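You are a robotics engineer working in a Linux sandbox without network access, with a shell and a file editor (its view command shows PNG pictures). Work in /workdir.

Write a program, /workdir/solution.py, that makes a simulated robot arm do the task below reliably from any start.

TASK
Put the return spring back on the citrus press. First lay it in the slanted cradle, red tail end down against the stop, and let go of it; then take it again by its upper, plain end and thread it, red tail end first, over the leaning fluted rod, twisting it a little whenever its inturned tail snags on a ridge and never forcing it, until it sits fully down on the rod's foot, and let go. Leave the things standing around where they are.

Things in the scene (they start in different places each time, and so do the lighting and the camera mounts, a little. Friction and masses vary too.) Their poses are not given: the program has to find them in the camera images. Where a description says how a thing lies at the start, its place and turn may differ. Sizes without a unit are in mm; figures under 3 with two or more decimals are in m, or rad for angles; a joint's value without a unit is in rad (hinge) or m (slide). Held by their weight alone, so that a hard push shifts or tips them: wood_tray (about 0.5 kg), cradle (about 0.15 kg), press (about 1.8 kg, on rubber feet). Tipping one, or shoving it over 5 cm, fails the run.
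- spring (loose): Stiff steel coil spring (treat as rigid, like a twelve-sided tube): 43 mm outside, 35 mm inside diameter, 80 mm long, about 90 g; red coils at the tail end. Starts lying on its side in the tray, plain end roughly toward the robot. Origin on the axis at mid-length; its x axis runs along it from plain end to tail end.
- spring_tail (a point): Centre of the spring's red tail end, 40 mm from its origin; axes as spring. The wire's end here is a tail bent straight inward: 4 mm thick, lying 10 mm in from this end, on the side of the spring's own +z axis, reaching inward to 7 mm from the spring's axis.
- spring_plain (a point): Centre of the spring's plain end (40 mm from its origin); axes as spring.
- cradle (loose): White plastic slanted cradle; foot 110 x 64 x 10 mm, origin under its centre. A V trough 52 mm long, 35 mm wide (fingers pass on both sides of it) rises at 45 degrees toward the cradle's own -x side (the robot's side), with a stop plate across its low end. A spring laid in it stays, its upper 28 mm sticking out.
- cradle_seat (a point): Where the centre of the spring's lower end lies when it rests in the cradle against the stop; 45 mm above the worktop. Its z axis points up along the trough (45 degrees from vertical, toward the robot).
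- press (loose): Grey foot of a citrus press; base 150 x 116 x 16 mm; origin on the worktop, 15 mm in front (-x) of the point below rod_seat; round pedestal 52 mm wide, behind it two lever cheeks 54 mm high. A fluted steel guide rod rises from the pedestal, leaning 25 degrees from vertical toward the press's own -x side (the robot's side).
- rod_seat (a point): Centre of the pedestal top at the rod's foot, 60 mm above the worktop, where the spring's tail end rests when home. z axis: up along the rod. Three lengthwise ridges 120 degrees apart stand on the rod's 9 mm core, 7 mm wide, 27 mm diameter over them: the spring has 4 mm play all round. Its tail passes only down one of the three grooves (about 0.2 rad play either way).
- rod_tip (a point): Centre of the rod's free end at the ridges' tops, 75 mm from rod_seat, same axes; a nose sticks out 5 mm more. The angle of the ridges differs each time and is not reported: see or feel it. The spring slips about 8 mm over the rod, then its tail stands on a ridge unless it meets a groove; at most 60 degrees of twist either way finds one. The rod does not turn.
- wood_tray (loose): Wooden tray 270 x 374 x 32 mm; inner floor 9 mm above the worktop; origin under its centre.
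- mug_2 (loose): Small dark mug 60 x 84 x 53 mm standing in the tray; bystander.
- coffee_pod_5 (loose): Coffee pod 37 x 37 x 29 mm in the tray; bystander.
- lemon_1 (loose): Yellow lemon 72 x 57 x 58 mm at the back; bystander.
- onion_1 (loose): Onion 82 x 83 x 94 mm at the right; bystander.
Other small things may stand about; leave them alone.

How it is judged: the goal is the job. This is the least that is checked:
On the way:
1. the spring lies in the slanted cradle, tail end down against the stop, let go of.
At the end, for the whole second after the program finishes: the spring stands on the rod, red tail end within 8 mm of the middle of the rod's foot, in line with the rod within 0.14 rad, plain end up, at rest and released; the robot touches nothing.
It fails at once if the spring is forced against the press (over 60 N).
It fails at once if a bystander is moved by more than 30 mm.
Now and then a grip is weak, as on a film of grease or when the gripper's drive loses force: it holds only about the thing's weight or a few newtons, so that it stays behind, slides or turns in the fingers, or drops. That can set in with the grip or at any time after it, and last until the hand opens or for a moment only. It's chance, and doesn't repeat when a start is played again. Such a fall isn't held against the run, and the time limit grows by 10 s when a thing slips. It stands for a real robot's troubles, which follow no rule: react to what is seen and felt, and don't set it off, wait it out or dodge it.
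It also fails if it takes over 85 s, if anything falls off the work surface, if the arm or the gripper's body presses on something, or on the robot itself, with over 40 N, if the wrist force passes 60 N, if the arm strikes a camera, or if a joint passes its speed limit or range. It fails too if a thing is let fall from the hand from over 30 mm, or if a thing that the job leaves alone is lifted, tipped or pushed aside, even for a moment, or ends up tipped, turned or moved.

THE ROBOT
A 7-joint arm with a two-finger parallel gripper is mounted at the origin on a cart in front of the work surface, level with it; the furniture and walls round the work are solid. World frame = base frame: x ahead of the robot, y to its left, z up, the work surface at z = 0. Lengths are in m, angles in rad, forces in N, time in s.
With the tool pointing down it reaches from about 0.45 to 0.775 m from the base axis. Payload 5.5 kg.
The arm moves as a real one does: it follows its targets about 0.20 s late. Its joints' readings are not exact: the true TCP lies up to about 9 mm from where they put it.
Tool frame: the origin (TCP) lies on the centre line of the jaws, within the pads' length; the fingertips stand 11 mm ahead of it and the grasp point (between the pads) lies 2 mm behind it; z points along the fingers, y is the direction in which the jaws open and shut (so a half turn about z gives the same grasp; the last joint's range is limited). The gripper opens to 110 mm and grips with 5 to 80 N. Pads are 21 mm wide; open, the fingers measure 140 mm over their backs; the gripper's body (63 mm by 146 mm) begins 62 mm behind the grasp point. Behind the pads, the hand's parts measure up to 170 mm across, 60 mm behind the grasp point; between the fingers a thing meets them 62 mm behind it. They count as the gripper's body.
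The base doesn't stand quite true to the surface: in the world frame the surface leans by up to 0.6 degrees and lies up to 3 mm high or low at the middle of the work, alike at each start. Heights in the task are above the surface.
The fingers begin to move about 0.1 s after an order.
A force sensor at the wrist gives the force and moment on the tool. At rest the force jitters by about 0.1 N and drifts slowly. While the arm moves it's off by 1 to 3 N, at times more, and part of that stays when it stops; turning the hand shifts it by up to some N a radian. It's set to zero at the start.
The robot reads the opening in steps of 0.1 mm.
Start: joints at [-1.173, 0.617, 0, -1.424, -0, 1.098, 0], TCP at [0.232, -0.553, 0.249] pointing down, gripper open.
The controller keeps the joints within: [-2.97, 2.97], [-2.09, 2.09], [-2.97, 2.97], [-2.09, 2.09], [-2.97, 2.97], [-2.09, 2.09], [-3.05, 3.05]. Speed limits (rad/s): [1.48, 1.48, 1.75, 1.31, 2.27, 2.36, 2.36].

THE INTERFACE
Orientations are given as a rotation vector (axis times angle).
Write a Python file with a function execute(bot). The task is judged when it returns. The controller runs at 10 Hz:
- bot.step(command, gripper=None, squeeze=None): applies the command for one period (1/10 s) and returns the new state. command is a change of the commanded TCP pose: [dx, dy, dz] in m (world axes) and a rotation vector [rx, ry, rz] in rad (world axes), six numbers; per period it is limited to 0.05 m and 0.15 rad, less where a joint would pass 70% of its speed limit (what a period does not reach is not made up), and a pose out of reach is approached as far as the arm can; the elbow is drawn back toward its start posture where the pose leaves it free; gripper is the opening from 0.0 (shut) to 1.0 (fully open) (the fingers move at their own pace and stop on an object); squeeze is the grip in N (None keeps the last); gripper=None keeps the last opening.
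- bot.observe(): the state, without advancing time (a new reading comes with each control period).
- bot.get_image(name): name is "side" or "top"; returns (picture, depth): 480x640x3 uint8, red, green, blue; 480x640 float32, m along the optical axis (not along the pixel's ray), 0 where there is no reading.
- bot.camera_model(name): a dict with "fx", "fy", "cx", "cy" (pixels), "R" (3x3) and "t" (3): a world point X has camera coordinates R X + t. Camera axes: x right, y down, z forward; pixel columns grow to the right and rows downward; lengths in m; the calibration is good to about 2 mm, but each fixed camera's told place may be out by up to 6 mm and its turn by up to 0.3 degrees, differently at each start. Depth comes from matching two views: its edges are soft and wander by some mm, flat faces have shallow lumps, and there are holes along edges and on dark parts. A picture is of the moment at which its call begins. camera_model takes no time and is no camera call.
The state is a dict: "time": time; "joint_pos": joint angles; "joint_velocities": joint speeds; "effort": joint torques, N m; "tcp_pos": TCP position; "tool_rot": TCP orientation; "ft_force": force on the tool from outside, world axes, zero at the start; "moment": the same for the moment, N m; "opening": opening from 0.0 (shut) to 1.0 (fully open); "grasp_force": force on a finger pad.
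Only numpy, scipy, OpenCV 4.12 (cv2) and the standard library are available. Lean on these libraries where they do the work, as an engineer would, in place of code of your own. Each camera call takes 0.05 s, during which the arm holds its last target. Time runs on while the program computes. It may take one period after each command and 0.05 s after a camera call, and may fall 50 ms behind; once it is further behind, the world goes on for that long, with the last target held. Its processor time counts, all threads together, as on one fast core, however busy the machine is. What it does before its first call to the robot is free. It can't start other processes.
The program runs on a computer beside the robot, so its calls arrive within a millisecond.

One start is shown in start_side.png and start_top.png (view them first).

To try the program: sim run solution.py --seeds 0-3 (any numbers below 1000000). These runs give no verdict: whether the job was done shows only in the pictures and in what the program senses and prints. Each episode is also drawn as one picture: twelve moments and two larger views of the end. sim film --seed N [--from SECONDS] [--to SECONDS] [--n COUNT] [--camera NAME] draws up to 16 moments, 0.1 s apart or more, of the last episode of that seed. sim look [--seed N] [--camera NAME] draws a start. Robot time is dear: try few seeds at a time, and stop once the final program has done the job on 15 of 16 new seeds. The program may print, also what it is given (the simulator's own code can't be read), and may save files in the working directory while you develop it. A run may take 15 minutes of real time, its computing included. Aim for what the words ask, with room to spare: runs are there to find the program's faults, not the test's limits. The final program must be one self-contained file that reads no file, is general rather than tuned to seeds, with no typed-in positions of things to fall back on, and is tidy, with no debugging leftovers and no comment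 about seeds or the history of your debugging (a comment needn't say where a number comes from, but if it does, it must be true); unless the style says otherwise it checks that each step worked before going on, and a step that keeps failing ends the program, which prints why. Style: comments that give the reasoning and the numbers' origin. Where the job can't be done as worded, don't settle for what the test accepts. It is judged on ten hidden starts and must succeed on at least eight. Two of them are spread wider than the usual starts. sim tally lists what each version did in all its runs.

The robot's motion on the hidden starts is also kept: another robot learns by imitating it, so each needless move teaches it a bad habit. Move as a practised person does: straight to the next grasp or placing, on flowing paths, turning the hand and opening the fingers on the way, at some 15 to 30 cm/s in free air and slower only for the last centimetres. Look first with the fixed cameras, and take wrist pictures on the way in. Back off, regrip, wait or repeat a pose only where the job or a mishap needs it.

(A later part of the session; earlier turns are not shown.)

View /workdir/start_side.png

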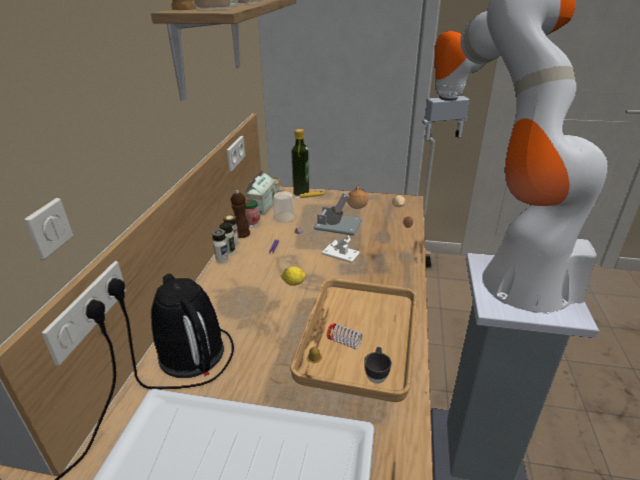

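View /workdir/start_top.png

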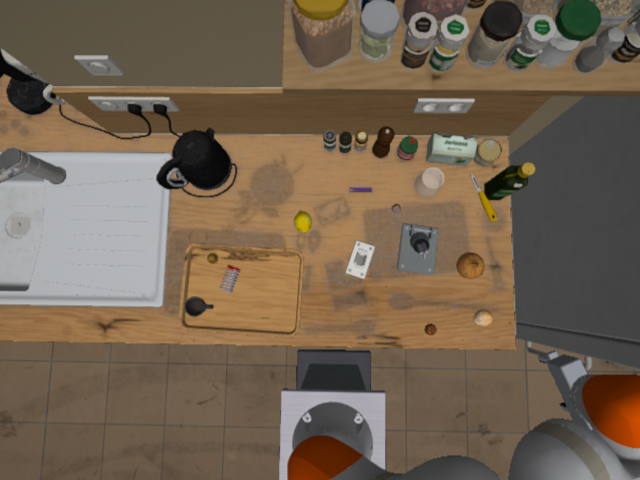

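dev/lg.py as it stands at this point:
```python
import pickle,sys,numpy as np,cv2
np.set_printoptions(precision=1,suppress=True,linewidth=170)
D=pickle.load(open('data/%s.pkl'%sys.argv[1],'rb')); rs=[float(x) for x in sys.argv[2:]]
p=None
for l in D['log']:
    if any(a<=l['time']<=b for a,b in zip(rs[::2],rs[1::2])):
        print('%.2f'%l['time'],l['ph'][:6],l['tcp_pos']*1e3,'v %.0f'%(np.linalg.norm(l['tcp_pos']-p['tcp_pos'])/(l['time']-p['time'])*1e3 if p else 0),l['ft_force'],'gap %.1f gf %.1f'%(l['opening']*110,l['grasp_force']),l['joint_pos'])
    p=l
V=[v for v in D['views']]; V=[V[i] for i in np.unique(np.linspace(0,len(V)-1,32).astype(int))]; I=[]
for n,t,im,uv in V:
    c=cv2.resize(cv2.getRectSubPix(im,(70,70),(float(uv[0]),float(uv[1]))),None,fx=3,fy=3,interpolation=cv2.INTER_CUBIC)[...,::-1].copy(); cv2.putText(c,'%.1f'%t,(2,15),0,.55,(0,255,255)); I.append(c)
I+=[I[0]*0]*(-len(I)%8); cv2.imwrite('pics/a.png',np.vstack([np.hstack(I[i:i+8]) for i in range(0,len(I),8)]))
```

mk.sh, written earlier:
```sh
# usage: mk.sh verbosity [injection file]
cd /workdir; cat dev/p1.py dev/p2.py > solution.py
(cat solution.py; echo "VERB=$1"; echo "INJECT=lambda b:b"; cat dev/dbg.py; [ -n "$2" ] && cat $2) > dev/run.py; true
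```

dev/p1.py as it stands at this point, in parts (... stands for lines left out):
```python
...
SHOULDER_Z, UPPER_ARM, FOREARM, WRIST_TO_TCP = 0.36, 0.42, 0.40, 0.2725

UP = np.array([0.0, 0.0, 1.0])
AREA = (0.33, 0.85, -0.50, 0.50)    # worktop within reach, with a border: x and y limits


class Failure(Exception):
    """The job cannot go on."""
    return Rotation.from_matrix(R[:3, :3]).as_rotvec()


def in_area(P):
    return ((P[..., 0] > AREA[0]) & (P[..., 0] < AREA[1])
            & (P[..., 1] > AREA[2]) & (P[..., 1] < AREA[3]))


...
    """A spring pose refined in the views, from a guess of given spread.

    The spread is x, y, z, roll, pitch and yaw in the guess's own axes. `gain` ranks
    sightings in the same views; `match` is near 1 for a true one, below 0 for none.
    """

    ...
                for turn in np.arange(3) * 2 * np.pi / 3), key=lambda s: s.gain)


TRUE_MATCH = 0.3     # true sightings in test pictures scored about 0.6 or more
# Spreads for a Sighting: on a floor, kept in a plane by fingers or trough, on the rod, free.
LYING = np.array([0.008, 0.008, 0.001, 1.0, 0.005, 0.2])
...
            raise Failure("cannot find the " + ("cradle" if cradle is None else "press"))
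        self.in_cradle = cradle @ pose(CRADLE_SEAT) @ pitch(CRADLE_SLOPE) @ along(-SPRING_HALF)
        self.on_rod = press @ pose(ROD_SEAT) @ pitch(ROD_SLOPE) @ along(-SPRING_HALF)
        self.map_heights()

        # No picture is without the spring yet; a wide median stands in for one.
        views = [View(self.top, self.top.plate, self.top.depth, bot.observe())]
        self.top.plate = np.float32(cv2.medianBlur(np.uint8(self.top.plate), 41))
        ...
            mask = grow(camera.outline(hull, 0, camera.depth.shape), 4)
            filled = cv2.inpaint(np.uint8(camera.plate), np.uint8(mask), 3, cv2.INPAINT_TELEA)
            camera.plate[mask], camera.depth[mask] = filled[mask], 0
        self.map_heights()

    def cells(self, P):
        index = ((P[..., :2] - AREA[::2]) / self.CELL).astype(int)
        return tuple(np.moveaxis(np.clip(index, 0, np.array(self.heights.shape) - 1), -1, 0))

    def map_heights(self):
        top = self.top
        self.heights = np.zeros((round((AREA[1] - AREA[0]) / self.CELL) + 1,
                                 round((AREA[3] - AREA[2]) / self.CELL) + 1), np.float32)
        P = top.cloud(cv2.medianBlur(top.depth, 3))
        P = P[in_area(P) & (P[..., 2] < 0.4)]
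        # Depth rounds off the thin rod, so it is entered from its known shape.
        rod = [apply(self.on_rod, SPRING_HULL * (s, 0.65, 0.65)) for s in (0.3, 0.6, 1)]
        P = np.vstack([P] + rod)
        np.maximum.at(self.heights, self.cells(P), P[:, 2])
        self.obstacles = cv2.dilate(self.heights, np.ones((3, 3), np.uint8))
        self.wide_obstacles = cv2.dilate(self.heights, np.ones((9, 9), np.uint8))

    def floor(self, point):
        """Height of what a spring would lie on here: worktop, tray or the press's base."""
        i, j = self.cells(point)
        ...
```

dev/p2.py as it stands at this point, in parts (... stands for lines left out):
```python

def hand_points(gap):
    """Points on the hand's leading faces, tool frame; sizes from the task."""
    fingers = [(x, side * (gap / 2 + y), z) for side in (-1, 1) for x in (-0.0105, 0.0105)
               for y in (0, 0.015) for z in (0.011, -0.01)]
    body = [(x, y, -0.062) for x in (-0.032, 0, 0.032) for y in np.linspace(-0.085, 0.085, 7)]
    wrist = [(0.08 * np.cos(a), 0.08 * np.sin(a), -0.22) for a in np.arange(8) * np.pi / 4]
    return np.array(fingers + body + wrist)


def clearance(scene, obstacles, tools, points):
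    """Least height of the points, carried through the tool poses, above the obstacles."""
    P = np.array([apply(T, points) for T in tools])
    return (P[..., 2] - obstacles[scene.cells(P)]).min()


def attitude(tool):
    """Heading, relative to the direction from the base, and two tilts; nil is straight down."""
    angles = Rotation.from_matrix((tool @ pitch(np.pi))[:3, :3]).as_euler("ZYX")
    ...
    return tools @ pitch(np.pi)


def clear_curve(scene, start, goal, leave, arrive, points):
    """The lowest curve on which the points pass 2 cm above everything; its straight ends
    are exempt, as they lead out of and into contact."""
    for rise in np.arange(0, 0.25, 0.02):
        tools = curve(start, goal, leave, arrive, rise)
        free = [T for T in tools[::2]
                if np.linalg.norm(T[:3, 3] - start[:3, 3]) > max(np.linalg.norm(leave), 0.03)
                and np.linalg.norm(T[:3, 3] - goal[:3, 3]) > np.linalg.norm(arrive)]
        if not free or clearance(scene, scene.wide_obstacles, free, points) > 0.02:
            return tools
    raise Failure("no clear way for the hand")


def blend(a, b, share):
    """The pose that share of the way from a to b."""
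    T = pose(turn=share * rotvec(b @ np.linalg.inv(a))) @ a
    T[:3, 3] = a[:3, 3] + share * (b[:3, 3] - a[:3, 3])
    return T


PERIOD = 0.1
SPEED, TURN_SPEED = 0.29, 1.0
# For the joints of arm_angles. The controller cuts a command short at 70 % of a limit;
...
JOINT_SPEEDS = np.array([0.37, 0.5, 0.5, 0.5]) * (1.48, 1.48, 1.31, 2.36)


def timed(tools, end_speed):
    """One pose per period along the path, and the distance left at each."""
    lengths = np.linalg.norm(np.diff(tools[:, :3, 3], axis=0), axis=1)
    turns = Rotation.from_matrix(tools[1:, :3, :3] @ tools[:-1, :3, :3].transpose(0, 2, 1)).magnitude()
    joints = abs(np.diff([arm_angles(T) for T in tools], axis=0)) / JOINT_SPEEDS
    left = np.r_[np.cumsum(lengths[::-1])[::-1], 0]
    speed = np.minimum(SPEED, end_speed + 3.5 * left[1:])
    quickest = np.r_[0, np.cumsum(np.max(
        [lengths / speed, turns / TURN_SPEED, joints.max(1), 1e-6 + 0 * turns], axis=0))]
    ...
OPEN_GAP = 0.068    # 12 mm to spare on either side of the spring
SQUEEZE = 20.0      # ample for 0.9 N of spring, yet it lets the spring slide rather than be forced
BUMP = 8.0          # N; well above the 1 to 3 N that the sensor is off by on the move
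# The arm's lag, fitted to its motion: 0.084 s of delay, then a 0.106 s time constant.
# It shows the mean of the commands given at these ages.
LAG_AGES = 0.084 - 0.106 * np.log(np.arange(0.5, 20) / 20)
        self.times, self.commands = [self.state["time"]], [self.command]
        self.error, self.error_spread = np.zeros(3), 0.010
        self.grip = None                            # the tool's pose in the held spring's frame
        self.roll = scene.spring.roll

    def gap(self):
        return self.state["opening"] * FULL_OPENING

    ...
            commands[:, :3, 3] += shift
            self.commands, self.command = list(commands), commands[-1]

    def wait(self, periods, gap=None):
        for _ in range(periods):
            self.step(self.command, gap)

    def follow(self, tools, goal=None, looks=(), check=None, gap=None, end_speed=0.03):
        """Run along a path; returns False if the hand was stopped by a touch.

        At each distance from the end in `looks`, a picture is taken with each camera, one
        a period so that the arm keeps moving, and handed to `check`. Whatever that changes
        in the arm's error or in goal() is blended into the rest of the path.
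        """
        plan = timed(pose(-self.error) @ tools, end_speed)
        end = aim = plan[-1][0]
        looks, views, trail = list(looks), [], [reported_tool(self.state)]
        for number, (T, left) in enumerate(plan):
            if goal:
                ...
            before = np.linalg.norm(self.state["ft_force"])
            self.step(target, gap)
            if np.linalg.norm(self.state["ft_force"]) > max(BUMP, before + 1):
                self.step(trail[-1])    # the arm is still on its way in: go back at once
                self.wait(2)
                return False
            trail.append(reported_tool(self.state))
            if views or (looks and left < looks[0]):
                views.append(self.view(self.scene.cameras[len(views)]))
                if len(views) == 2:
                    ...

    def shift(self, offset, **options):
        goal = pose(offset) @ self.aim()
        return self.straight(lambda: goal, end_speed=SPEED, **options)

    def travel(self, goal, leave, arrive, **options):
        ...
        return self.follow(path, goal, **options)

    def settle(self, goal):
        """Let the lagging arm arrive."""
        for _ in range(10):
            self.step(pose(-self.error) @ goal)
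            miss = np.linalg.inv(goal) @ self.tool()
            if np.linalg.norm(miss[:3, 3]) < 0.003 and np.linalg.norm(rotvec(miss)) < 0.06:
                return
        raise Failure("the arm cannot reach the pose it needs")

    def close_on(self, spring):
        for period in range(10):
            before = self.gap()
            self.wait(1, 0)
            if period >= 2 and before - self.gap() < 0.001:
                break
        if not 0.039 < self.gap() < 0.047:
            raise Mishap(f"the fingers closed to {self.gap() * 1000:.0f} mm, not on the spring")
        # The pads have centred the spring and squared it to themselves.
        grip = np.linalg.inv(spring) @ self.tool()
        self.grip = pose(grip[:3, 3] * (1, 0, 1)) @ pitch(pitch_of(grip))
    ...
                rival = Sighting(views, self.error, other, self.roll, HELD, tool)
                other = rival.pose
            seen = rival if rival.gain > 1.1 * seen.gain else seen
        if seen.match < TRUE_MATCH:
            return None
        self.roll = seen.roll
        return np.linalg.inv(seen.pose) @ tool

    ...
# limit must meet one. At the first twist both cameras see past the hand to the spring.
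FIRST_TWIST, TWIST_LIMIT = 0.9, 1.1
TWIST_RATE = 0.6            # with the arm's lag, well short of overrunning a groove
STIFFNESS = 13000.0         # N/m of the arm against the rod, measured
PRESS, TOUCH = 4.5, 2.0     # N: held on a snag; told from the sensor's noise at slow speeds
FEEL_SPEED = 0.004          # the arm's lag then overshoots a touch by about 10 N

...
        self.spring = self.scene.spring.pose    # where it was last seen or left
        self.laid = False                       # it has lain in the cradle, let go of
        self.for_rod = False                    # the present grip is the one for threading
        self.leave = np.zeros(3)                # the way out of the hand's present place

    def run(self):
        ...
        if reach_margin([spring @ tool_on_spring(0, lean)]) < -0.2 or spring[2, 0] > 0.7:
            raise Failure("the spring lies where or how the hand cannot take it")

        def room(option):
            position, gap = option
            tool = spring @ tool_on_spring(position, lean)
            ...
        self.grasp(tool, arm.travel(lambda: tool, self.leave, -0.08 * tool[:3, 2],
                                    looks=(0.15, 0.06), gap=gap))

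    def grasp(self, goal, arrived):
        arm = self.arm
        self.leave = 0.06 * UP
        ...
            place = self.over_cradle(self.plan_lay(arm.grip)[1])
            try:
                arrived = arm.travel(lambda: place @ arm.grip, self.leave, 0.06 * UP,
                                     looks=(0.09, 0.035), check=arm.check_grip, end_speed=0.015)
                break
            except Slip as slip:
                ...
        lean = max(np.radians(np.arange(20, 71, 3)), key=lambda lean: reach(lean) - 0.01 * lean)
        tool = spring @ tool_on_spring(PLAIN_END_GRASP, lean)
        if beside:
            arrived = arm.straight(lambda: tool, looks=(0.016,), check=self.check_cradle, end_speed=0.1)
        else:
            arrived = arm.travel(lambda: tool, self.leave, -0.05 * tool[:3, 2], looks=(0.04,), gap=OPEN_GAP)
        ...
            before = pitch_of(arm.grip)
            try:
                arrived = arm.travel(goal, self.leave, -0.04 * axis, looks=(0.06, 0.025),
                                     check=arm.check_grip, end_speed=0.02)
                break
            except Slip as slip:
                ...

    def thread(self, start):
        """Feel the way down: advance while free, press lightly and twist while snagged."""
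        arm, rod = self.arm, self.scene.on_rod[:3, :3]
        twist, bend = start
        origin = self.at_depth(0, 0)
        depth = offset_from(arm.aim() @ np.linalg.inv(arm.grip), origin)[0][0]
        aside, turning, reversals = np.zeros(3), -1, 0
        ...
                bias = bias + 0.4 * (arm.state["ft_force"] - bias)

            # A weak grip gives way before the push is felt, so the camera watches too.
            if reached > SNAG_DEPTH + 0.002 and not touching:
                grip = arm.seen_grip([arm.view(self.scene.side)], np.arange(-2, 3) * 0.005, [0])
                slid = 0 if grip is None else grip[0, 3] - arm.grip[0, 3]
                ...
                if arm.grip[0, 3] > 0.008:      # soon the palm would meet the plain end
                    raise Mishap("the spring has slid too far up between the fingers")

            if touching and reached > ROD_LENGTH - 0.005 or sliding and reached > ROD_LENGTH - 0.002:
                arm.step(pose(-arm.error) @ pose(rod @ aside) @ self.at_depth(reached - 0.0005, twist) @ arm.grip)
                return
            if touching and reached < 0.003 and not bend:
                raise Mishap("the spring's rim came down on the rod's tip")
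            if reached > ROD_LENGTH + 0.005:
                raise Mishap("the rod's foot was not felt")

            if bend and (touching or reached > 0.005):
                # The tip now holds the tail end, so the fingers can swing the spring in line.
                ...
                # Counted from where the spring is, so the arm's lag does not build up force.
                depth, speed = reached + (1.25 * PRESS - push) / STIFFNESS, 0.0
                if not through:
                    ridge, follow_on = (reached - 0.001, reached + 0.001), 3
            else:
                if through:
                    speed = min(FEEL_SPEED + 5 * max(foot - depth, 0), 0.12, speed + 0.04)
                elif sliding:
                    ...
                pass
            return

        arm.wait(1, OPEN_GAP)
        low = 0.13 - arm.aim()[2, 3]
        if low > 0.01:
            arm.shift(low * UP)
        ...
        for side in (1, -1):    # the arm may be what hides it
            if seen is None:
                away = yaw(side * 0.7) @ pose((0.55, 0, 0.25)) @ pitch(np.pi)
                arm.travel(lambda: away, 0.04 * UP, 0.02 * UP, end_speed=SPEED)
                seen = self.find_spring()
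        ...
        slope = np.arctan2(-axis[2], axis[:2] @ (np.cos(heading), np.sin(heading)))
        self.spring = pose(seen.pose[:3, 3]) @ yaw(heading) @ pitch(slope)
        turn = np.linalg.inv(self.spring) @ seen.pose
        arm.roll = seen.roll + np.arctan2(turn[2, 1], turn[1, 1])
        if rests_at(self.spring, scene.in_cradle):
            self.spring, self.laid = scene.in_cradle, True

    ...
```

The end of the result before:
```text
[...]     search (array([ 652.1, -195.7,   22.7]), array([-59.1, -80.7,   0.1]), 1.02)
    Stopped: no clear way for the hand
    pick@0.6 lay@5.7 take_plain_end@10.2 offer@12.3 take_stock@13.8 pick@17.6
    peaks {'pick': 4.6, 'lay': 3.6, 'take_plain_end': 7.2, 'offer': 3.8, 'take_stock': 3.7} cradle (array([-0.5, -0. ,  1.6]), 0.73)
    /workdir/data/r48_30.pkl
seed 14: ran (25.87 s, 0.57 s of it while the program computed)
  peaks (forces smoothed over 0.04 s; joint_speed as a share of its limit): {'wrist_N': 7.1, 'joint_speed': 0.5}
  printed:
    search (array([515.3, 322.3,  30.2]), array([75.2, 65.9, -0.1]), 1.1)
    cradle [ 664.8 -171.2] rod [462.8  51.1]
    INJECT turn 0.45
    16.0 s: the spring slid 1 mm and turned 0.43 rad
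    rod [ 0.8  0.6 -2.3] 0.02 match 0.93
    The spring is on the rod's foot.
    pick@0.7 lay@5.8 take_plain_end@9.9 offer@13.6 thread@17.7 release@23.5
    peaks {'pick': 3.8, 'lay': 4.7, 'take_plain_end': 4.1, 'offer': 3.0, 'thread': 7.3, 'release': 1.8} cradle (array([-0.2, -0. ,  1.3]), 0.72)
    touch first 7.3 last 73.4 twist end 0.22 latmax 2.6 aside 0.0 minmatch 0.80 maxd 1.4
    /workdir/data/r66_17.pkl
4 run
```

```bash
cd /workdir; python3 dev/lg.py r50_15 18 26.5 | awk 'NR%2' | cut -c1-90; cp pics/a.png pics/b.png;  python3 dev/lg.py r45_8 6.5 11.6; ls -t pics | head
```

View /workdir/pics/b.png

View /workdir/pics/a.png

```text
18.02 offer [ 508.8 -303.9  184.8] v 27 [-0.  -0.8 -1.1] gap 42.7 gf 20.0 [-0.7  0.8  0.1 
18.23 thread [ 510.  -303.5  182.2] v 11 [ 0.1 -0.3 -1.4] gap 42.7 gf 20.0 [-0.7  0.8  0.1
18.43 thread [ 511.  -303.4  180. ] v 13 [-0.1 -0.6 -1. ] gap 42.7 gf 20.0 [-0.7  0.8  0.1
18.62 thread [ 512.2 -303.3  177.4] v 15 [-0.5 -0.3 -0.8] gap 42.7 gf 20.0 [-0.7  0.8  0.1
18.82 thread [ 513.4 -303.3  174.9] v 13 [ 0.2 -0.1 -0.5] gap 42.7 gf 20.0 [-0.8  0.8  0.1
19.02 thread [ 514.1 -303.3  173.4] v 7 [-0.2 -0.1 -0.8] gap 42.7 gf 20.0 [-0.8  0.8  0.1 
19.23 thread [ 514.5 -303.4  172.5] v 4 [-0.  -0.3 -0.7] gap 42.7 gf 20.0 [-0.8  0.9  0.1 
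19.43 thread [ 514.8 -303.4  171.8] v 4 [ 0.1 -0.  -0.9] gap 42.7 gf 20.0 [-0.8  0.9  0.1 
19.62 thread [ 515.2 -303.4  171.1] v 4 [ 0.  -0.5 -0.7] gap 42.7 gf 20.0 [-0.8  0.9  0.1 
19.82 thread [ 515.5 -303.4  170.3] v 4 [ 0.1 -0.7 -0.9] gap 42.7 gf 20.0 [-0.8  0.9  0.1 
20.02 thread [ 515.8 -303.4  169.7] v 4 [-0.8 -0.5  0.8] gap 42.7 gf 20.0 [-0.8  0.9  0.1 
20.27 thread [ 516.2 -303.3  168.9] v 3 [-1.5 -0.3  3.8] gap 42.7 gf 20.0 [-0.8  0.9  0.1 
20.48 thread [ 516.  -303.5  168.9] v 1 [-1.9  0.1  7.4] gap 42.7 gf 20.0 [-0.8  0.9  0.1 
20.68 thread [ 515.7 -303.6  169.1] v 2 [-2.7  0.1 10. ] gap 42.7 gf 20.0 [-0.7  0.9  0.1 
20.88 thread [ 515.4 -303.9  169.4] v 3 [-3.4  0.2  9.4] gap 42.7 gf 20.0 [-0.7  0.8  0.1 
21.07 thread [ 515.1 -304.2  169.7] v 2 [-2.  -0.2  6.7] gap 42.7 gf 20.0 [-0.7  0.8  0.1 
21.27 thread [ 514.8 -304.5  169.7] v 2 [-0.1  0.8  5.3] gap 42.7 gf 20.0 [-0.7  0.8  0.1 
21.48 thread [ 514.8 -304.9  169.8] v 2 [-0.8  0.2  4.8] gap 42.7 gf 20.0 [-0.6  0.8  0.1 
21.68 thread [ 514.8 -305.2  169.8] v 2 [-2.1  1.2  4.7] gap 42.7 gf 20.0 [-0.6  0.8  0.1 
21.88 thread [ 514.8 -305.6  169.8] v 2 [-1.5  1.8  3.8] gap 42.7 gf 20.0 [-0.6  0.8  0.1 
22.07 thread [ 514.8 -306.   169.7] v 2 [-0.6  0.5  1.6] gap 42.7 gf 20.0 [-0.5  0.8  0.1 
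22.27 thread [ 515.  -306.3  169.6] v 2 [ 0.1  0.1 -0.9] gap 42.7 gf 20.0 [-0.5  0.7  0.1 
22.52 thread [ 515.4 -306.6  169.3] v 2 [ 0.5  0.6 -1.1] gap 42.7 gf 20.0 [-0.5  0.7  0.  
22.82 thread [ 515.8 -306.7  168.6] v 3 [ 0.5  0.5 -0.5] gap 42.7 gf 20.0 [-0.4  0.7  0.  
23.12 thread [ 516.2 -306.7  167.8] v 4 [ 0.5  0.5 -0.6] gap 42.7 gf 20.0 [-0.4  0.7  0.  
23.43 thread [ 518.2 -306.8  163.6] v 24 [0.  0.8 0.1] gap 42.7 gf 20.0 [-0.4  0.7  0.  -1
23.73 thread [ 525.8 -306.8  147.5] v 70 [ 0.4  1.1 -0.5] gap 42.7 gf 20.0 [-0.4  0.8 -0. 
24.02 thread [ 535.1 -306.9  127.3] v 71 [ 0.7  0.7 -0.8] gap 42.7 gf 20.0 [-0.4  0.8 -0. 
24.32 thread [ 539.7 -306.9  117.4] v 26 [ 0.1  0.6 -0.7] gap 42.7 gf 20.0 [-0.4  0.8 -0. 
24.62 thread [ 541.  -306.9  114.6] v 7 [ 0.   0.4 -0.6] gap 42.7 gf 20.0 [-0.4  0.8 -0.  
24.93 thread [ 541.4 -307.   113.7] v 3 [ 0.1  0.3 -0.6] gap 42.7 gf 20.0 [-0.4  0.8 -0.  
25.23 thread [ 541.8 -307.   113. ] v 3 [ 0.3  0.1 -0.6] gap 42.7 gf 20.0 [-0.4  0.8 -0.1 
25.52 thread [ 542.1 -307.   112.2] v 3 [ 0.1 -0.  -0.5] gap 42.7 gf 20.0 [-0.4  0.8 -0.1 
25.82 thread [ 542.5 -307.   111.5] v 3 [ 0.2  0.2 -0.3] gap 42.7 gf 20.0 [-0.4  0.8 -0.1 
26.12 thread [ 542.8 -307.   110.8] v 3 [ 0.3  0.2 -0.5] gap 42.7 gf 20.0 [-0.4  0.8 -0.1 
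26.38 thread [ 542.9 -307.   110.3] v 1 [-3.5  0.8  5.5] gap 42.7 gf 20.0 [-0.4  0.8 -0.1 
6.53 lay [555.7  55.1 102.4] v 237 [-0.3 -0.4 -2.2] gap 42.7 gf 19.9 [ 0.1  0.8  0.  -1.6 -0.   0.8 -0.3]
6.62 lay [545.4  34.3 105.8] v 234 [ 0.6 -0.7 -0.5] gap 42.7 gf 19.9 [ 0.1  0.8 -0.  -1.6  0.   0.8 -0.2]
6.72 lay [534.2  14.  109.2] v 235 [1.  0.1 1.1] gap 42.7 gf 19.9 [ 0.1  0.8 -0.  -1.6  0.   0.9 -0.2]
6.83 lay [521.8  -6.  112.8] v 238 [-0.8  1.1  0.6] gap 44.3 gf 0.0 [ 0.   0.8 -0.1 -1.6  0.   1.  -0.1]
6.92 lay [508.1 -26.  116.4] v 245 [0.6 2.9 1.4] gap 44.5 gf 0.0 [ 0.   0.8 -0.1 -1.6  0.   1.  -0.1]
7.03 lay [493.1 -45.5 120.2] v 249 [ 0.9 -0.2  0.1] gap 44.5 gf 0.0 [-0.   0.8 -0.1 -1.6  0.1  1.1 -0.1]
7.17 lay [472.4 -69.9 124.3] v 215 [-2.  -0.8  1.5] gap 44.5 gf 0.0 [-0.1  0.8 -0.1 -1.6  0.1  1.1 -0.1]
7.42 take_s [453.7 -90.  124.9] v 110 [ 0.3 -1.7  1.5] gap 0.8 gf 0.0 [-0.1  0.8 -0.1 -1.6  0.1  1.2 -0. ]
7.53 take_s [452.2 -91.6 127.1] v 31 [ 0.1 -0.4  0.4] gap 26.7 gf 0.0 [-0.1  0.8 -0.1 -1.6  0.1  1.2 -0. ]
7.62 take_s [451.6 -92.1 128. ] v 12 [-0.1  0.   0.8] gap 60.3 gf 0.0 [-0.1  0.8 -0.1 -1.6  0.1  1.2 -0. ]
7.72 take_s [451.4 -92.3 128.3] v 5 [-0.2 -0.1  0.2] gap 67.1 gf 0.0 [-0.1  0.8 -0.1 -1.6  0.1  1.2 -0. ]
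9.09 pick [451.4 -92.2 128.4] v 0 [ 0.  -0.9  0.4] gap 68.0 gf 0.0 [-0.1  0.8 -0.1 -1.6  0.1  1.2 -0. ]
9.24 pick [453.2 -89.4 126.3] v 26 [-0.5 -1.   0.4] gap 54.8 gf 0.0 [-0.1  0.8 -0.1 -1.6  0.1  1.2 -0. ]
9.39 pick [457.1 -83.5 122.1] v 55 [-0.3 -0.9  0.5] gap 54.0 gf 0.0 [-0.1  0.8 -0.1 -1.6  0.1  1.1 -0. ]
9.49 pick [461.1 -77.5 117.6] v 85 [ 0.9 -0.1  1.8] gap 54.0 gf 0.0 [-0.1  0.7 -0.1 -1.7  0.1  1.1 -0. ]
9.59 pick [466.6 -68.5 111. ] v 125 [1.4 0.3 0.4] gap 54.0 gf 0.0 [-0.1  0.7 -0.1 -1.7  0.1  1.  -0. ]
9.69 pick [472.4 -58.4 103.8] v 136 [ 1.2  0.  -0.1] gap 54.0 gf 0.0 [-0.1  0.7 -0.1 -1.7  0.1  0.9 -0. ]
9.79 pick [477.4 -50.   95.2] v 131 [2.1 2.6 0.4] gap 54.0 gf 0.0 [-0.1  0.7 -0.1 -1.8  0.1  0.8 -0. ]
9.89 pick [481.  -44.8  84.4] v 125 [-0.1 -0.4  0.6] gap 54.0 gf 0.0 [-0.1  0.7 -0.  -1.8  0.   0.6 -0. ]
10.04 pick [483.8 -42.   68.4] v 110 [-0.1 -1.4  1.1] gap 54.0 gf 0.0 [-0.1  0.7 -0.  -1.9  0.   0.5 -0.1]
10.19 pick [485.5 -41.4  54.8] v 91 [-0.6 -0.7  1. ] gap 54.0 gf 0.0 [-0.1  0.7 -0.  -1.9  0.   0.4 -0.1]
10.29 pick [486.6 -41.5  45.6] v 93 [ 0.5 -0.6 -1.4] gap 54.0 gf 0.0 [-0.1  0.7 -0.  -1.9  0.   0.4 -0.1]
10.39 pick [487.5 -41.8  36.2] v 94 [-0.6  0.4  0.2] gap 54.0 gf 0.0 [-0.1  0.8 -0.  -1.9  0.   0.3 -0.1]
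10.49 pick [488.2 -42.   28.4] v 78 [ 0.1  0.4 -0.3] gap 54.0 gf 0.0 [-0.1  0.8 -0.  -1.9  0.   0.3 -0.1]
10.59 pick [488.8 -42.2  22.6] v 58 [ 0.2 -0.1 -0.5] gap 54.0 gf 0.0 [-0.1  0.8 -0.  -1.9  0.   0.3 -0.1]
10.69 pick [489.1 -42.3  18.7] v 40 [ 0.2 -0.3  0.4] gap 54.0 gf 0.0 [-0.1  0.8 -0.  -1.9  0.   0.3 -0.1]
10.79 pick [489.3 -42.4  16.3] v 24 [-0.3 -0.7 -0.1] gap 54.0 gf 0.0 [-0.1  0.8 -0.  -1.9  0.   0.3 -0.1]
10.89 pick [489.6 -42.5  15.3] v 10 [-9.   1.2 41.1] gap 54.0 gf 20.4 [-0.1  0.8 -0.  -1.9  0.   0.3 -0.1]
10.99 pick [489.9 -42.6  15.1] v 4 [-11.8   1.1  56. ] gap 54.0 gf 27.7 [-0.1  0.8 -0.  -1.9  0.   0.3 -0.1]
11.09 pick [490.5 -43.2  15.1] v 8 [-7.5 -7.  54.4] gap 44.0 gf 40.3 [-0.1  0.8 -0.  -1.9  0.   0.3 -0.1]
11.19 pick [490.5 -43.2  15.1] v 0 [-8.6 -6.8 56.6] gap 44.0 gf 41.3 [-0.1  0.8 -0.  -1.9  0.   0.3 -0.1]
11.29 lay [490.4 -43.2  15.3] v 2 [-2.6 -7.5 30.9] gap 44.0 gf 31.2 [-0.1  0.8 -0.  -1.9  0.   0.3 -0.1]
11.39 lay [489.6 -42.7  17.8] v 27 [-1.3  1.2 -3.3] gap 43.9 gf 19.6 [-0.1  0.8 -0.  -1.9  0.   0.3 -0.1]
11.49 lay [489.4 -42.6  25.3] v 76 [-1.8 -0.2 -1.9] gap 43.9 gf 19.6 [-0.1  0.8 -0.  -1.9  0.   0.3 -0.1]
11.59 lay [489.2 -43.   36.2] v 109 [-1.2 -0.1  0.2] gap 43.9 gf 19.6 [-0.1  0.8 -0.  -1.9  0.   0.4 -0.1]
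a.png
b.png
film_39_14.png
film_39_13.png
film_39_12.png
film_39_11.png
film_35_8.png
film_34_14.png
film_34_13.png
film_34_12.png
```

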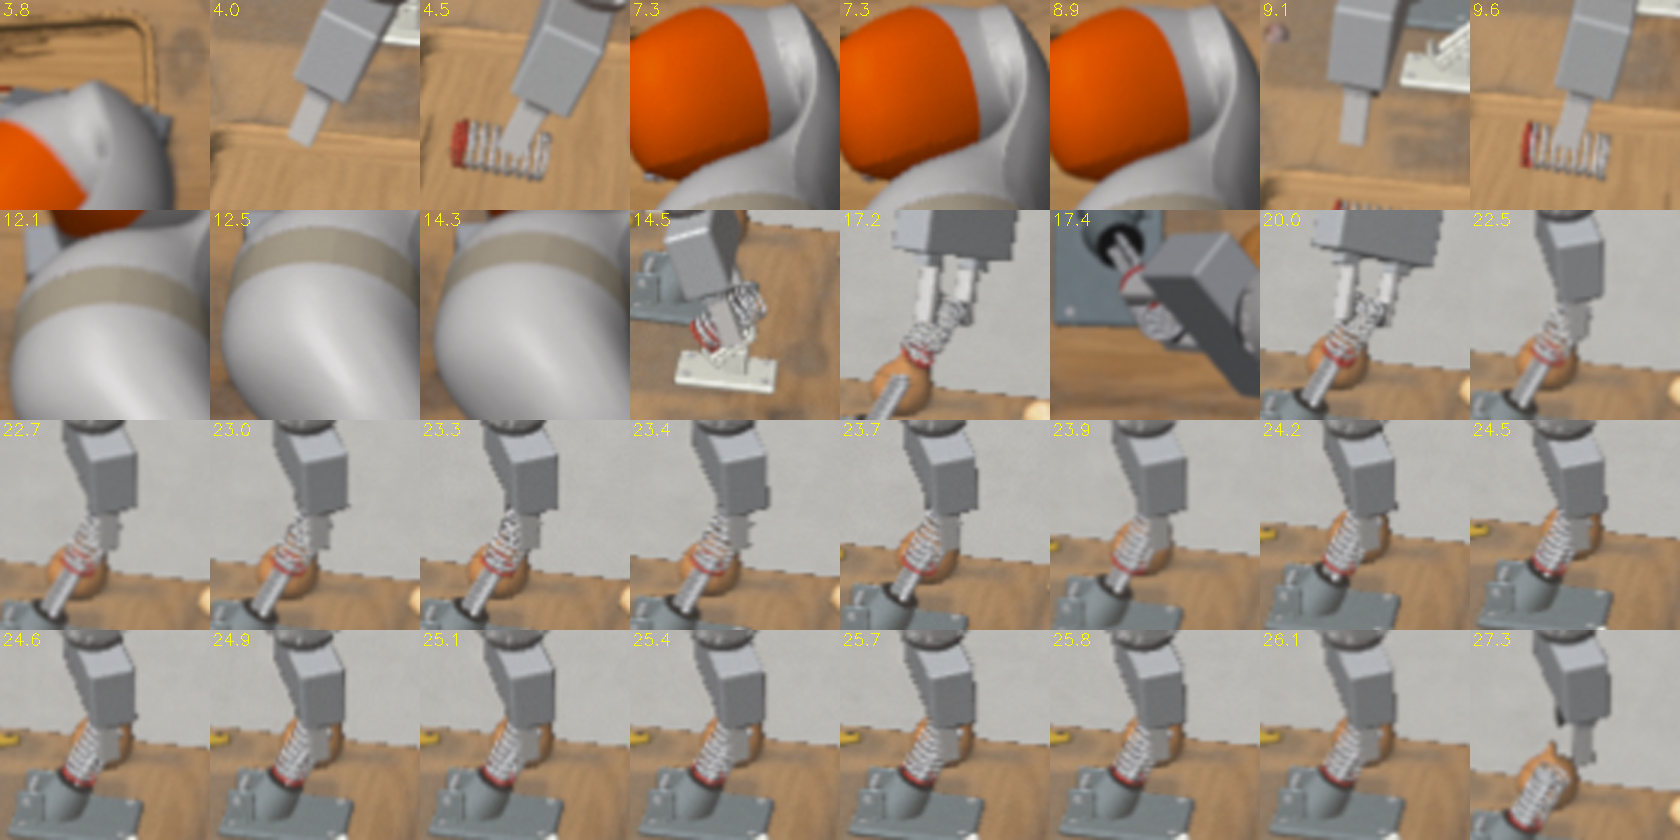

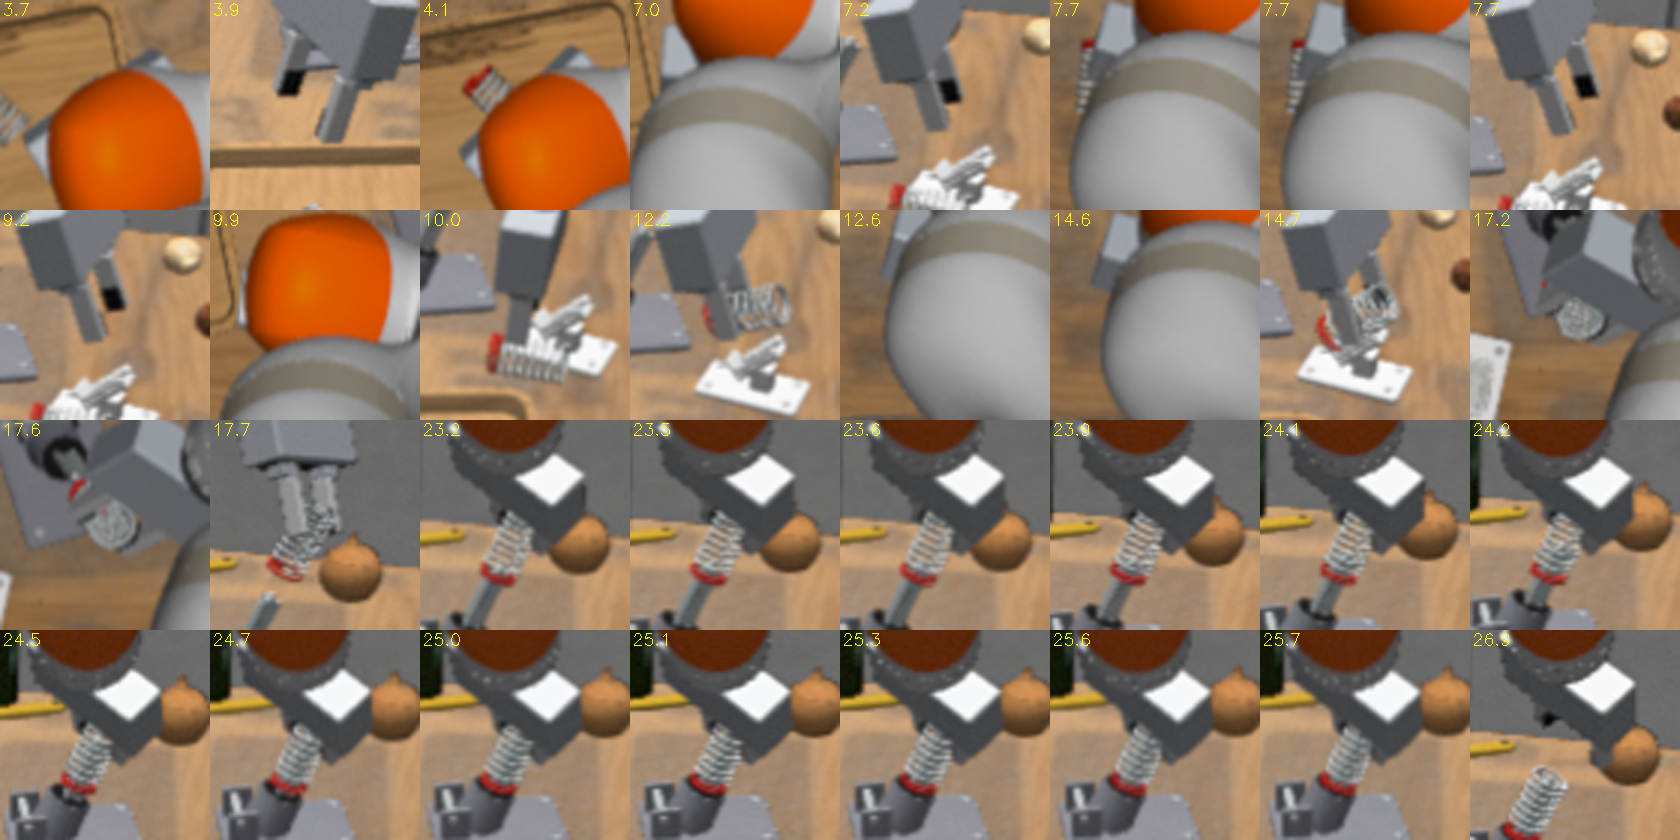

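```bash
cd /workdir; python3 - <<'E'
s=open('dev/p1.py').read()
def rep(a,b):
    global s
    assert a in s,a
    s=s.replace(a,b)
rep("TRUE_MATCH = 0.3     # true sightings in test pictures scored about 0.6 or more","TRUE_MATCH = 0.1     # a little over half of the drawing is found in the picture")
rep("`match` is near 1 for a true one, below 0 for none.","`match` is near 1 for a true one, near -1 for none.")
rep('''        self.map_heights()

        # No picture''','''        self.known = np.vstack([
            apply(base, np.mgrid[-1:1:40j, -1:1:40j, 2:3].reshape(3, -1).T * size / 2)
            for base, size in ((cradle, CRADLE_FOOT), (press, PRESS_BASE))
        ] + [apply(self.on_rod, SPRING_HULL * (s, 0.65, 0.65)) for s in (0.3, 0.6, 1)])

        # No picture''')
rep('''        P = top.cloud(cv2.medianBlur(top.depth, 3))
        P = P[in_area(P) & (P[..., 2] < 0.4)]
        # Depth rounds off the thin rod, so it is entered from its known shape.
        rod = [apply(self.on_rod, SPRING_HULL * (s, 0.65, 0.65)) for s in (0.3, 0.6, 1)]
        P = np.vstack([P] + rod)
''','''        P = top.cloud(cv2.medianBlur(top.depth, 3))
        # Depth rounds off edges, so the bases and the rod are entered from their known shapes.
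        P = np.vstack([P[in_area(P) & (P[..., 2] < 0.4)], self.known])
''')
rep('''        index = ((P[..., :2] - AREA[::2]) / self.CELL).astype(int)
        return tuple(np.moveaxis(np.clip(index, 0, np.array(self.heights.shape) - 1), -1, 0))
''','''        index = ((P[..., :2] - MAPPED[::2]) / self.CELL).astype(int)
        return tuple(np.moveaxis(np.clip(index, 0, np.array(self.heights.shape) - 1), -1, 0))
''')
rep('''np.zeros((round((AREA[1] - AREA[0]) / self.CELL) + 1,
                                 round((AREA[3] - AREA[2]) / self.CELL) + 1), np.float32)''','''np.zeros((round((MAPPED[1] - MAPPED[0]) / self.CELL),
                                 round((MAPPED[3] - MAPPED[2]) / self.CELL)), np.float32)''')
rep("P[in_area(P) & (P[..., 2] < 0.4)], self.known","P[in_area(P, MAPPED) & (P[..., 2] < 0.4)], self.known")
rep('''def in_area(P):
    return ((P[..., 0] > AREA[0]) & (P[..., 0] < AREA[1])
            & (P[..., 1] > AREA[2]) & (P[..., 1] < AREA[3]))''','''def in_area(P, area=AREA):
    return ((P[..., 0] > area[0]) & (P[..., 0] < area[1])
            & (P[..., 1] > area[2]) & (P[..., 1] < area[3]))''')
rep('''with a border: x and y limits
''','''with a border: x and y limits
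MAPPED = (0.33, 0.95, -0.62, 0.62)  # what the hand and wrist may pass over from there
''')
rep("        self.obstacles = cv2.dilate(self.heights, np.ones((3, 3), np.uint8))\n","")
rep("self.wide_obstacles = cv2.dilate(self.heights, np.ones((9, 9), np.uint8))","self.padded = cv2.dilate(self.heights, np.ones((9, 9), np.uint8))    # by 2 cm")
rep('''    def floor(self''','''    def clearance(self, tools, points, padded=False):
        """Least height of the points, carried through the tool poses, above what stands."""
        P = np.array([apply(T, points) for T in tools])
        return (P[..., 2] - (self.padded if padded else self.heights)[self.cells(P)]).min()

    def floor(self''')
open('dev/p1.py','w').write(s)

s=open('dev/p2.py').read()
a=s.index('def clearance(');b=s.index('def attitude'); s=s[:a]+s[b:]
rep('''    fingers = [(x, side * (gap / 2 + y), z) for side in (-1, 1) for x in (-0.0105, 0.0105)
               for y in (0, 0.015) for z in (0.011, -0.01)]''','''    fingers = [(x, side * (gap / 2 + y), z) for side in (-1, 1) for x in (-0.0105, 0, 0.0105)
               for y in (0, 0.006, 0.012, 0.018) for z in (0.011, -0.01)]''')
a=s.index('def clear_curve(');b=s.index('def blend')
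s=s[:a]+'''def clear_curve(scene, start, goal, leave, arrive, points):
    """The lowest curve on which the points pass 2 cm from everything, or else the roomiest.

    Its straight ends are exempt, as they lead out of and into contact.
    """
    tight = []
    for rise in np.arange(0, 0.19, 0.02):
        tools = curve(start, goal, leave, arrive, rise)
        free = [T for T in tools[::2]
                if np.linalg.norm(T[:3, 3] - start[:3, 3]) > max(np.linalg.norm(leave), 0.03)
                and np.linalg.norm(T[:3, 3] - goal[:3, 3]) > np.linalg.norm(arrive)]
        if not free or scene.clearance(free, points, padded=True) > 0.02:
            return tools
        tight.append((min(scene.clearance(free, points), 0.03), -rise, tools))
    room, _, tools = max(tight, key=lambda option: option[:2])
    if room < 0.005:
        raise Failure("no clear way for the hand")
    return tools


'''+s[b:]
rep('''def timed(tools, end_speed):
    """One pose per period along the path, and the distance left at each."""''','''# Ways to end a move: the final speed, and how much faster (m/s per m) it is further out.
BRISK, GENTLE, CREEPING = (0.1, 5.0), (0.02, 3.5), (0.004, 1.0)


def timed(tools, ending):
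    """One pose per period along the path, and the distance left at each."""''')
rep("end_speed + 3.5 * left[1:]","ending[0] + ending[1] * left[1:]")
rep("gap=None, end_speed=0.03):","gap=None, ending=GENTLE):")
rep("@ tools, end_speed)","@ tools, ending)")
s=s.replace("end_speed=SPEED","ending=BRISK").replace("end_speed=0.1","ending=BRISK").replace(", end_speed=0.015","").replace(", end_speed=0.02","")
rep('''    def wait(self, periods, gap=None):
        for _ in range(periods):
            self.step(self.command, gap)
''','''    def wait(self, periods, gap=None):
        """Stay, but give way to any force that is more than a light touch."""
        for _ in range(periods):
            force = self.state["ft_force"]
            pressed = np.linalg.norm(force) > BUMP
            self.step(pose(force / STIFFNESS) @ reported_tool(self.state) if pressed
                      else self.command, gap)
''')
rep('''                self.step(trail[-1])    # the arm is still on its way in: go back at once
                self.wait(2)
                return False
            trail.append(reported_tool(self.state))
''','''                self.wait(3)
                return False
''')
rep("looks, views, trail = list(looks), [], [reported_tool(self.state)]","looks, views = list(looks), []")
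rep('''            self.step(pose(-self.error) @ goal)
            miss''','''            if np.linalg.norm(self.state["ft_force"]) > BUMP:
                return self.wait(2)
            self.step(pose(-self.error) @ goal)
            miss''')
rep('''        """Let the lagging arm arrive."""''','''        """Let the lagging arm arrive, or come to rest on what it touches first."""''')
rep("STIFFNESS = 13000.0         # N/m of the arm against the rod, measured\n","")
rep("# The arm's lag, fitted","STIFFNESS = 13000.0     # N/m of the arm, measured against the rod\n# The arm's lag, fitted")
rep('''    def close_on(self, spring):
        for period in range(10):
            before = self.gap()
            self.wait(1, 0)
            if period >= 2 and before - self.gap() < 0.001:
                break
        if not 0.039 < self.gap() < 0.047:
            raise Mishap(f"the fingers closed to {self.gap() * 1000:.0f} mm, not on the spring")
''','''    def close(self, width):
        for period in range(10):
            before = self.gap()
            self.wait(1, 0)
            if period >= 2 and before - self.gap() < 0.001:
                break
        if abs(self.gap() - width) > 0.004:
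            raise Mishap(f"the fingers closed to {self.gap() * 1000:.0f} mm, not on the spring")

    def close_on(self, spring):
        self.close(2 * SPRING_RADIUS)
''')
rep('''        if seen.match < TRUE_MATCH:
            return None
        self.roll''','''        if not self.roll_known:
            seen = max([seen] + [Sighting(views, self.error, seen.pose, seen.roll + turn, HELD, tool)
                                 for turn in np.arange(1, 4) * np.pi / 2], key=lambda s: s.gain)
        if seen.match < TRUE_MATCH:
            return None
        self.roll''')
rep('''        self.roll = scene.spring.roll
''','''        self.roll = scene.spring.roll
        self.roll_known = True                      # a fallen spring's is seen less surely
''')
rep("        arm.roll = seen.roll + np.arctan2(turn[2, 1], turn[1, 1])\n","        arm.roll, arm.roll_known = seen.roll + np.arctan2(turn[2, 1], turn[1, 1]), False\n")
rep('''        arm, rod = self.arm, self.scene.on_rod[:3, :3]
''','''        arm, rod = self.arm, self.scene.on_rod[:3, :3]
        arm.roll_known = True
''')
a=s.index('        def room(option):');b=s.index('    def grasp(')
s=s[:a]+'''        def lacking(option):
            """By how much the fingertips would come closer than 8 mm to what is below."""
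            position, gap = option
            tool, points = spring @ tool_on_spring(position, lean), hand_points(gap)
            floor = apply(spring, SPRING_HULL)[:, 2].min()
            # The height map takes the highest of noisy readings, about 3 mm too much.
            return 0.008 - min(scene.clearance([tool], points) + 0.003,
                               apply(tool, points)[:, 2].min() - floor)
        options = [(position, gap) for gap in (OPEN_GAP, 0.054) for position in (0, -0.012, 0.012)]
        position, gap = min(options, key=lambda option: max(lacking(option), 0.006))
        lift = max(lacking((position, gap)), 0)
        if lift > 0.015 and self.pull_clear():      # the pads would not reach its widest part
            return self.pick()
        tool = pose(min(lift, 0.010) * UP) @ spring @ tool_on_spring(position, lean)
        self.for_rod = False
        self.grasp(tool, arm.travel(lambda: tool, self.leave, -0.08 * tool[:3, 2], looks=(0.15, 0.06),
                                    gap=gap, ending=CREEPING if lift > 0.012 else GENTLE))

    def pull_clear(self):
        """A fallen spring may have rolled up against something, with no room for a finger.

        Take it by its two ends, at the top of the coil, and set it down 3 cm aside.
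        Returns False if there is no room for that either.
        """
        arm, scene, spring = self.arm, self.scene, self.spring
        gap = 2 * SPRING_HALF + 0.02
        tool = min((pose(0.012 * UP) @ spring @ yaw(turn) @ pitch(np.pi) for turn in (-np.pi / 2, np.pi / 2)),
                   key=lambda T: abs(attitude(T)[0]))
        beside = hand_points(OPEN_GAP)
        aside = max((side * 0.03 * spring[:3, 1] for side in (-1, 1)), key=lambda offset: scene.clearance(
            [pose(offset) @ spring @ tool_on_spring(0, np.pi / 2)], beside))
        if (self.pulls == 2 or scene.clearance([tool, pose(aside) @ tool], hand_points(gap)) < 0.002
                or reach_margin([tool]) < -0.2):
            return False
        self.pulls += 1
        arrived = arm.travel(lambda: tool, self.leave, 0.06 * UP, looks=(0.05,), gap=gap)
        self.leave = 0.06 * UP
        if not arrived:
            raise Mishap("the hand met something on its way to the spring's ends")
        arm.settle(tool)
        arm.close(2 * SPRING_HALF)
        arm.travel(lambda: pose(aside + 0.003 * UP) @ tool, 0.01 * UP, 0.01 * UP)
        arm.wait(1)
        arm.wait(3, gap)
        arm.shift(0.09 * UP)
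        self.take_stock()
        return True

'''+s[b:]
rep("        self.leave = np.zeros(3)                # the way","        self.pulls = 0                          # times it has been pulled clear of things\n        self.leave = np.zeros(3)                # the way")
rep('''            if reached > SNAG_DEPTH + 0.002 and not touching:''','''            if not touching and reached > SNAG_DEPTH + 0.002 and (sliding or depth < foot - 0.002):''')
rep('''            if touching and reached > ROD_LENGTH - 0.005 or sliding and reached > ROD_LENGTH - 0.002:''','''            # Home: the foot is felt, or the hand has gone on to where it must be.
            if reached > ROD_LENGTH + (-0.006 if touching else -0.001 if sliding else 0.003):''')
rep('''            if reached > ROD_LENGTH + 0.005:
                raise Mishap("the rod's foot was not felt")
''','')
rep('''                    ridge, follow_on = (reached - 0.001, reached + 0.001), 3
''','''                    ridge, follow_on = (reached - 0.001, reached + 0.001), 3
                    foot = reached + ROD_LENGTH - SNAG_DEPTH - 0.003
''')
rep("        arm.wait(1, OPEN_GAP)\n","        arm.wait(1, max(arm.gap(), OPEN_GAP))\n")
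open('dev/p2.py','w').write(s)
E
cat dev/inj.py > dev/i.py; echo "MODES={503:('drop','lay',6,0),454:('drop','lay',13,0),486:('drop','offer',9,0),665:('weak','thread',1,.00005)}" >> dev/i.py; cat >> dev/dbg.py <<'E'
_wrapm(Job,'pull_clear',lambda j,r:print('pull_clear',r))
E
sh dev/mk.sh 0 dev/i.py;  sim run dev/run.py --seeds 11-14 | grep -v drawn
```

```text
seed 11: ran (56.83 s, 5.12 s of it while the program computed)
  peaks (forces smoothed over 0.04 s; joint_speed as a share of its limit): {'wrist_N': 12.47, 'joint_speed': 0.59}
  printed:
    search (array([537. , 262.3,  30.2]), array([99.9, -3.2,  0.2]), 1.06)
    cradle [ 502.8 -151.2] rod [ 551.9 -300.7]
     6.25 INJECT drop 0 [548.1 240.4  68.6]
    6.8 s: the spring has left the fingers
    rod [10.2  1.7  0.9] 0.07 match -1.03
    search (array([549.3, 129.9,  29.9]), array([99.9,  4.4,  0.1]), 0.9)
    pull_clear False
    14.2 s: the fingers closed to 54 mm, not on the spring
    rod [-27.    2.2   1.4] 0.06 match -0.95
    search (array([549.9, 136. ,  31.4]), array([99.7,  7.2,  0.1]), 0.84)
    pull_clear False
    21.2 s: the fingers closed to 53 mm, not on the spring
    rod [-27.9   2.7   1.1] 0.06 match -0.95
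    search (array([548.9, 141.1,  31.3]), array([99.5,  9.7, -0. ]), 0.83)
    rod [-26.7   2.4   0.9] 0.06 match -0.95
    search (array([549.4, 140.4,  31.4]), array([99.8,  6.7,  0.1]), 0.87)
    pull_clear False
    29.1 s: the fingers closed to 53 mm, not on the spring
    rod [-26.7   2.2   1.3] 0.06 match -0.95
    search (array([549.3, 145.8,  31.6]), array([99.7,  7.8,  0.1]), 0.86)
    rod [6.9 1.9 4. ] 0.07 match -1.01
    search (array([548. , 178.5,  31.6]), array([99.5, 10.4, -0. ]), 0.84)
    pull_clear True
    rod [ 0.2 -0.5 -2.6] 0.01 match 0.71
    The spring is on the rod's foot.
    pick@0.7 lay@5.8 take_stock@6.8 pick@7.8 take_stock@14.2 pick@15.4 take_stock@21.2 pick@23.5 take_stock@29.1 pick@30.2 take_stock@36.5 pick@36.9 lay@41.0 take_plain_end@44.0 offer@46.0 thread@48.4 release@54.3
    peaks {'pick': 4.1, 'lay': 4.0, 'take_stock': 5.4, 'take_plain_end': 4.1, 'offer': 3.1, 'thread': 13.8, 'release': 3.4} cradle (array([ 0.3, -0. , -0.1]), 0.54)
    touch first 9.7 last 75.8 twist end 0.16 latmax 2.5 aside 0.0 minmatch 0.29 maxd 2.4
    /workdir/data/r50_15.pkl
seed 12: stopped at 33.88 s: the force at the wrist passed 60 N (33.88 s, 6.62 s of it while the program computed)
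  peaks (forces smoothed over 0.04 s; joint_speed as a share of its limit): {'wrist_N': 74.08, 'joint_speed': 0.54}
  printed:
    search (array([605.3, 216.5,  30.4]), array([65. , 76. , -0.1]), 1.1)
    cradle [453.5 -83. ] rod [ 602.9 -177. ]
     6.72 INJECT drop 0 [546.2  34.4 107.9]
    7.3 s: the spring is not seen in the fingers
    7.4 s: the spring has left the fingers
    rod [7.2 1.3 1.6] 0.04 match -0.99
    search (array([482.3, -27.7,  22.1]), array([99.9, -3.3,  0.1]), 0.74)
    rod [-71.1   3.1  -1.7] 0.06 match -0.95
    search (array([482.3,  -2.3,  21.7]), array([ 99.5, -10. ,   0.2]), 0.77)
    pull_clear True
    rod [-68.3   2.8  -1.7] 0.06 match -0.90
    search (array([485. ,  46.7,  30.8]), array([99.8,  5.6,  0. ]), 0.77)
    rod [-69.1   2.8  -1.5] 0.06 match -0.91
    search (array([486.3,  33.7,  21.7]), array([99.9,  3.7,  0. ]), 0.79)
    rod [-67.9   2.5  -1.7] 0.06 match -0.91
    search (array([485. ,  46.5,  30.8]), array([99.9,  5.4,  0. ]), 0.77)
    rod [-69.    2.6  -1.4] 0.06 match -0.91
    search (array([486.1,  34. ,  21.9]), array([99.9,  4.5,  0. ]), 0.79)
    rod [-69.4   3.   -1.7] 0.06 match -0.91
    search (array([486.2,  34. ,  21.8]), array([99.9,  4.4,  0. ]), 0.79)
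    rod [5.4 1.9 1.8] 0.1 match -0.98
    search (array([486.1,  36.1,  22.4]), array([99.8,  5.8, -0. ]), 1.01)
    pull_clear True
    pick@0.6 lay@5.5 take_stock@7.3 take_stock@7.4 pick@7.8 take_stock@14.3 pick@14.7 take_stock@22.2 pick@30.3
    peaks {'pick': 3.6, 'lay': 3.3, 'take_stock': 4.9} cradle None
    /workdir/data/r45_8.pkl
seed 13: stopped at 49.75 s: the force at the wrist passed 60 N (49.75 s, 7.81 s of it while the program computed)
  peaks (forces smoothed over 0.04 s; joint_speed as a share of its limit): {'wrist_N': 60.52, 'joint_speed': 0.54}
  printed:
    search (array([526.3, 295.1,  30.3]), array([ 99.1, -13.3,   0.1]), 1.12)
    cradle [ 485.7 -305.3] rod [637.5 -64.3]
    8.5 s: the spring slid 2 mm and turned 0.16 rad
    13.12 INJECT drop 0 [ 500.3 -239.3  164.2]
    13.8 s: the spring has left the fingers
    rod [ 3.   1.  -3.6] 0.04 match -0.78
    search (array([ 603.8, -104.1,   66.2]), array([17. , -1. , 98.5]), 0.43)
    rod [ 3.   0.8 -3.8] 0.03 match -0.78
    search (array([ 574.5, -128.2,   38.8]), array([-74.3, -39.4, -54. ]), 0.36)
    rod [ 2.7  1.1 -3.7] 0.04 match -0.78
    search (array([ 565.5, -130.5,   38.1]), array([-82.1, -27.5, -50. ]), 0.13)
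    rod [ 2.7  1.1 -3.6] 0.04 match -0.79
    search (array([ 594.6, -133.3,   39.8]), array([-77.8,  57.2, -25.9]), 0.26)
    23.3 s: the fingers closed to 42 mm, not on the spring
    rod [-40.1   0.6  -2.4] 0.07 match -1.01
    search (array([ 582.1, -173.1,   21.3]), array([-79.1, -61.2,   0. ]), 0.82)
    30.6 s: the fingers closed to 50 mm, not on the spring
    rod [ 4.9 -2.1 -5.3] 0.04 match -0.77
    search (array([ 618.1, -126.6,   38.2]), array([82.9, 56. , -0. ]), 1.07)
    39.2 s: the spring slid 16 mm and turned 0.04 rad
    39.6 s: the spring is not seen in the fingers
    40.4 s: the spring is not seen in the fingers
    43.7 s: the spring is not seen lying against the cradle's stop
    rod [ 3.   0.2 -3.1] 0.12 match -1.01
    search (array([ 484.9, -318.6,   52. ]), array([-94.3,   3.6, -33. ]), 0.89)
    pick@0.6 lay@5.8 take_plain_end@10.2 offer@12.3 take_stock@13.8 pick@18.5 take_stock@23.3 pick@24.4 take_stock@30.6 pick@31.8 lay@37.9 take_stock@39.6 lay@40.0 take_stock@40.4 lay@40.7 take_plain_end@42.5 take_stock@43.7 pick@44.8
    peaks {'pick': 21.8, 'lay': 4.3, 'take_plain_end': 6.8, 'offer': 3.8, 'take_stock': 2.9} cradle (array([-0.5, -0. ,  1.5]), 0.75)
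    /workdir/data/r48_30.pkl
seed 14: ran (22.42 s, 0.38 s of it while the program computed)
  peaks (forces smoothed over 0.04 s; joint_speed as a share of its limit): {'wrist_N': 9.68, 'joint_speed': 0.5}
  printed:
    search (array([515.3, 322.3,  30.2]), array([75.2, 65.9, -0.1]), 1.1)
    cradle [ 664.8 -171.2] rod [462.8  51.1]
    14.88 INJECT weak 5e-05 [417.6  43.6 183.3]
    rod [-0.3  1.9 -2. ] 0.02 match 0.93
    The spring is on the rod's foot.
    pick@0.7 lay@6.0 take_plain_end@10.0 offer@12.2 thread@14.9 release@20.0
    peaks {'pick': 3.5, 'lay': 4.2, 'take_plain_end': 5.1, 'offer': 3.5, 'thread': 10.9, 'release': 2.2} cradle (array([-0.4, -0. ,  1.6]), 0.8)
    touch first 7.0 last 73.2 twist end 0.22 latmax 2.0 aside 0.0 minmatch 0.84 maxd 1.4
    /workdir/data/r66_17.pkl
4 run
```

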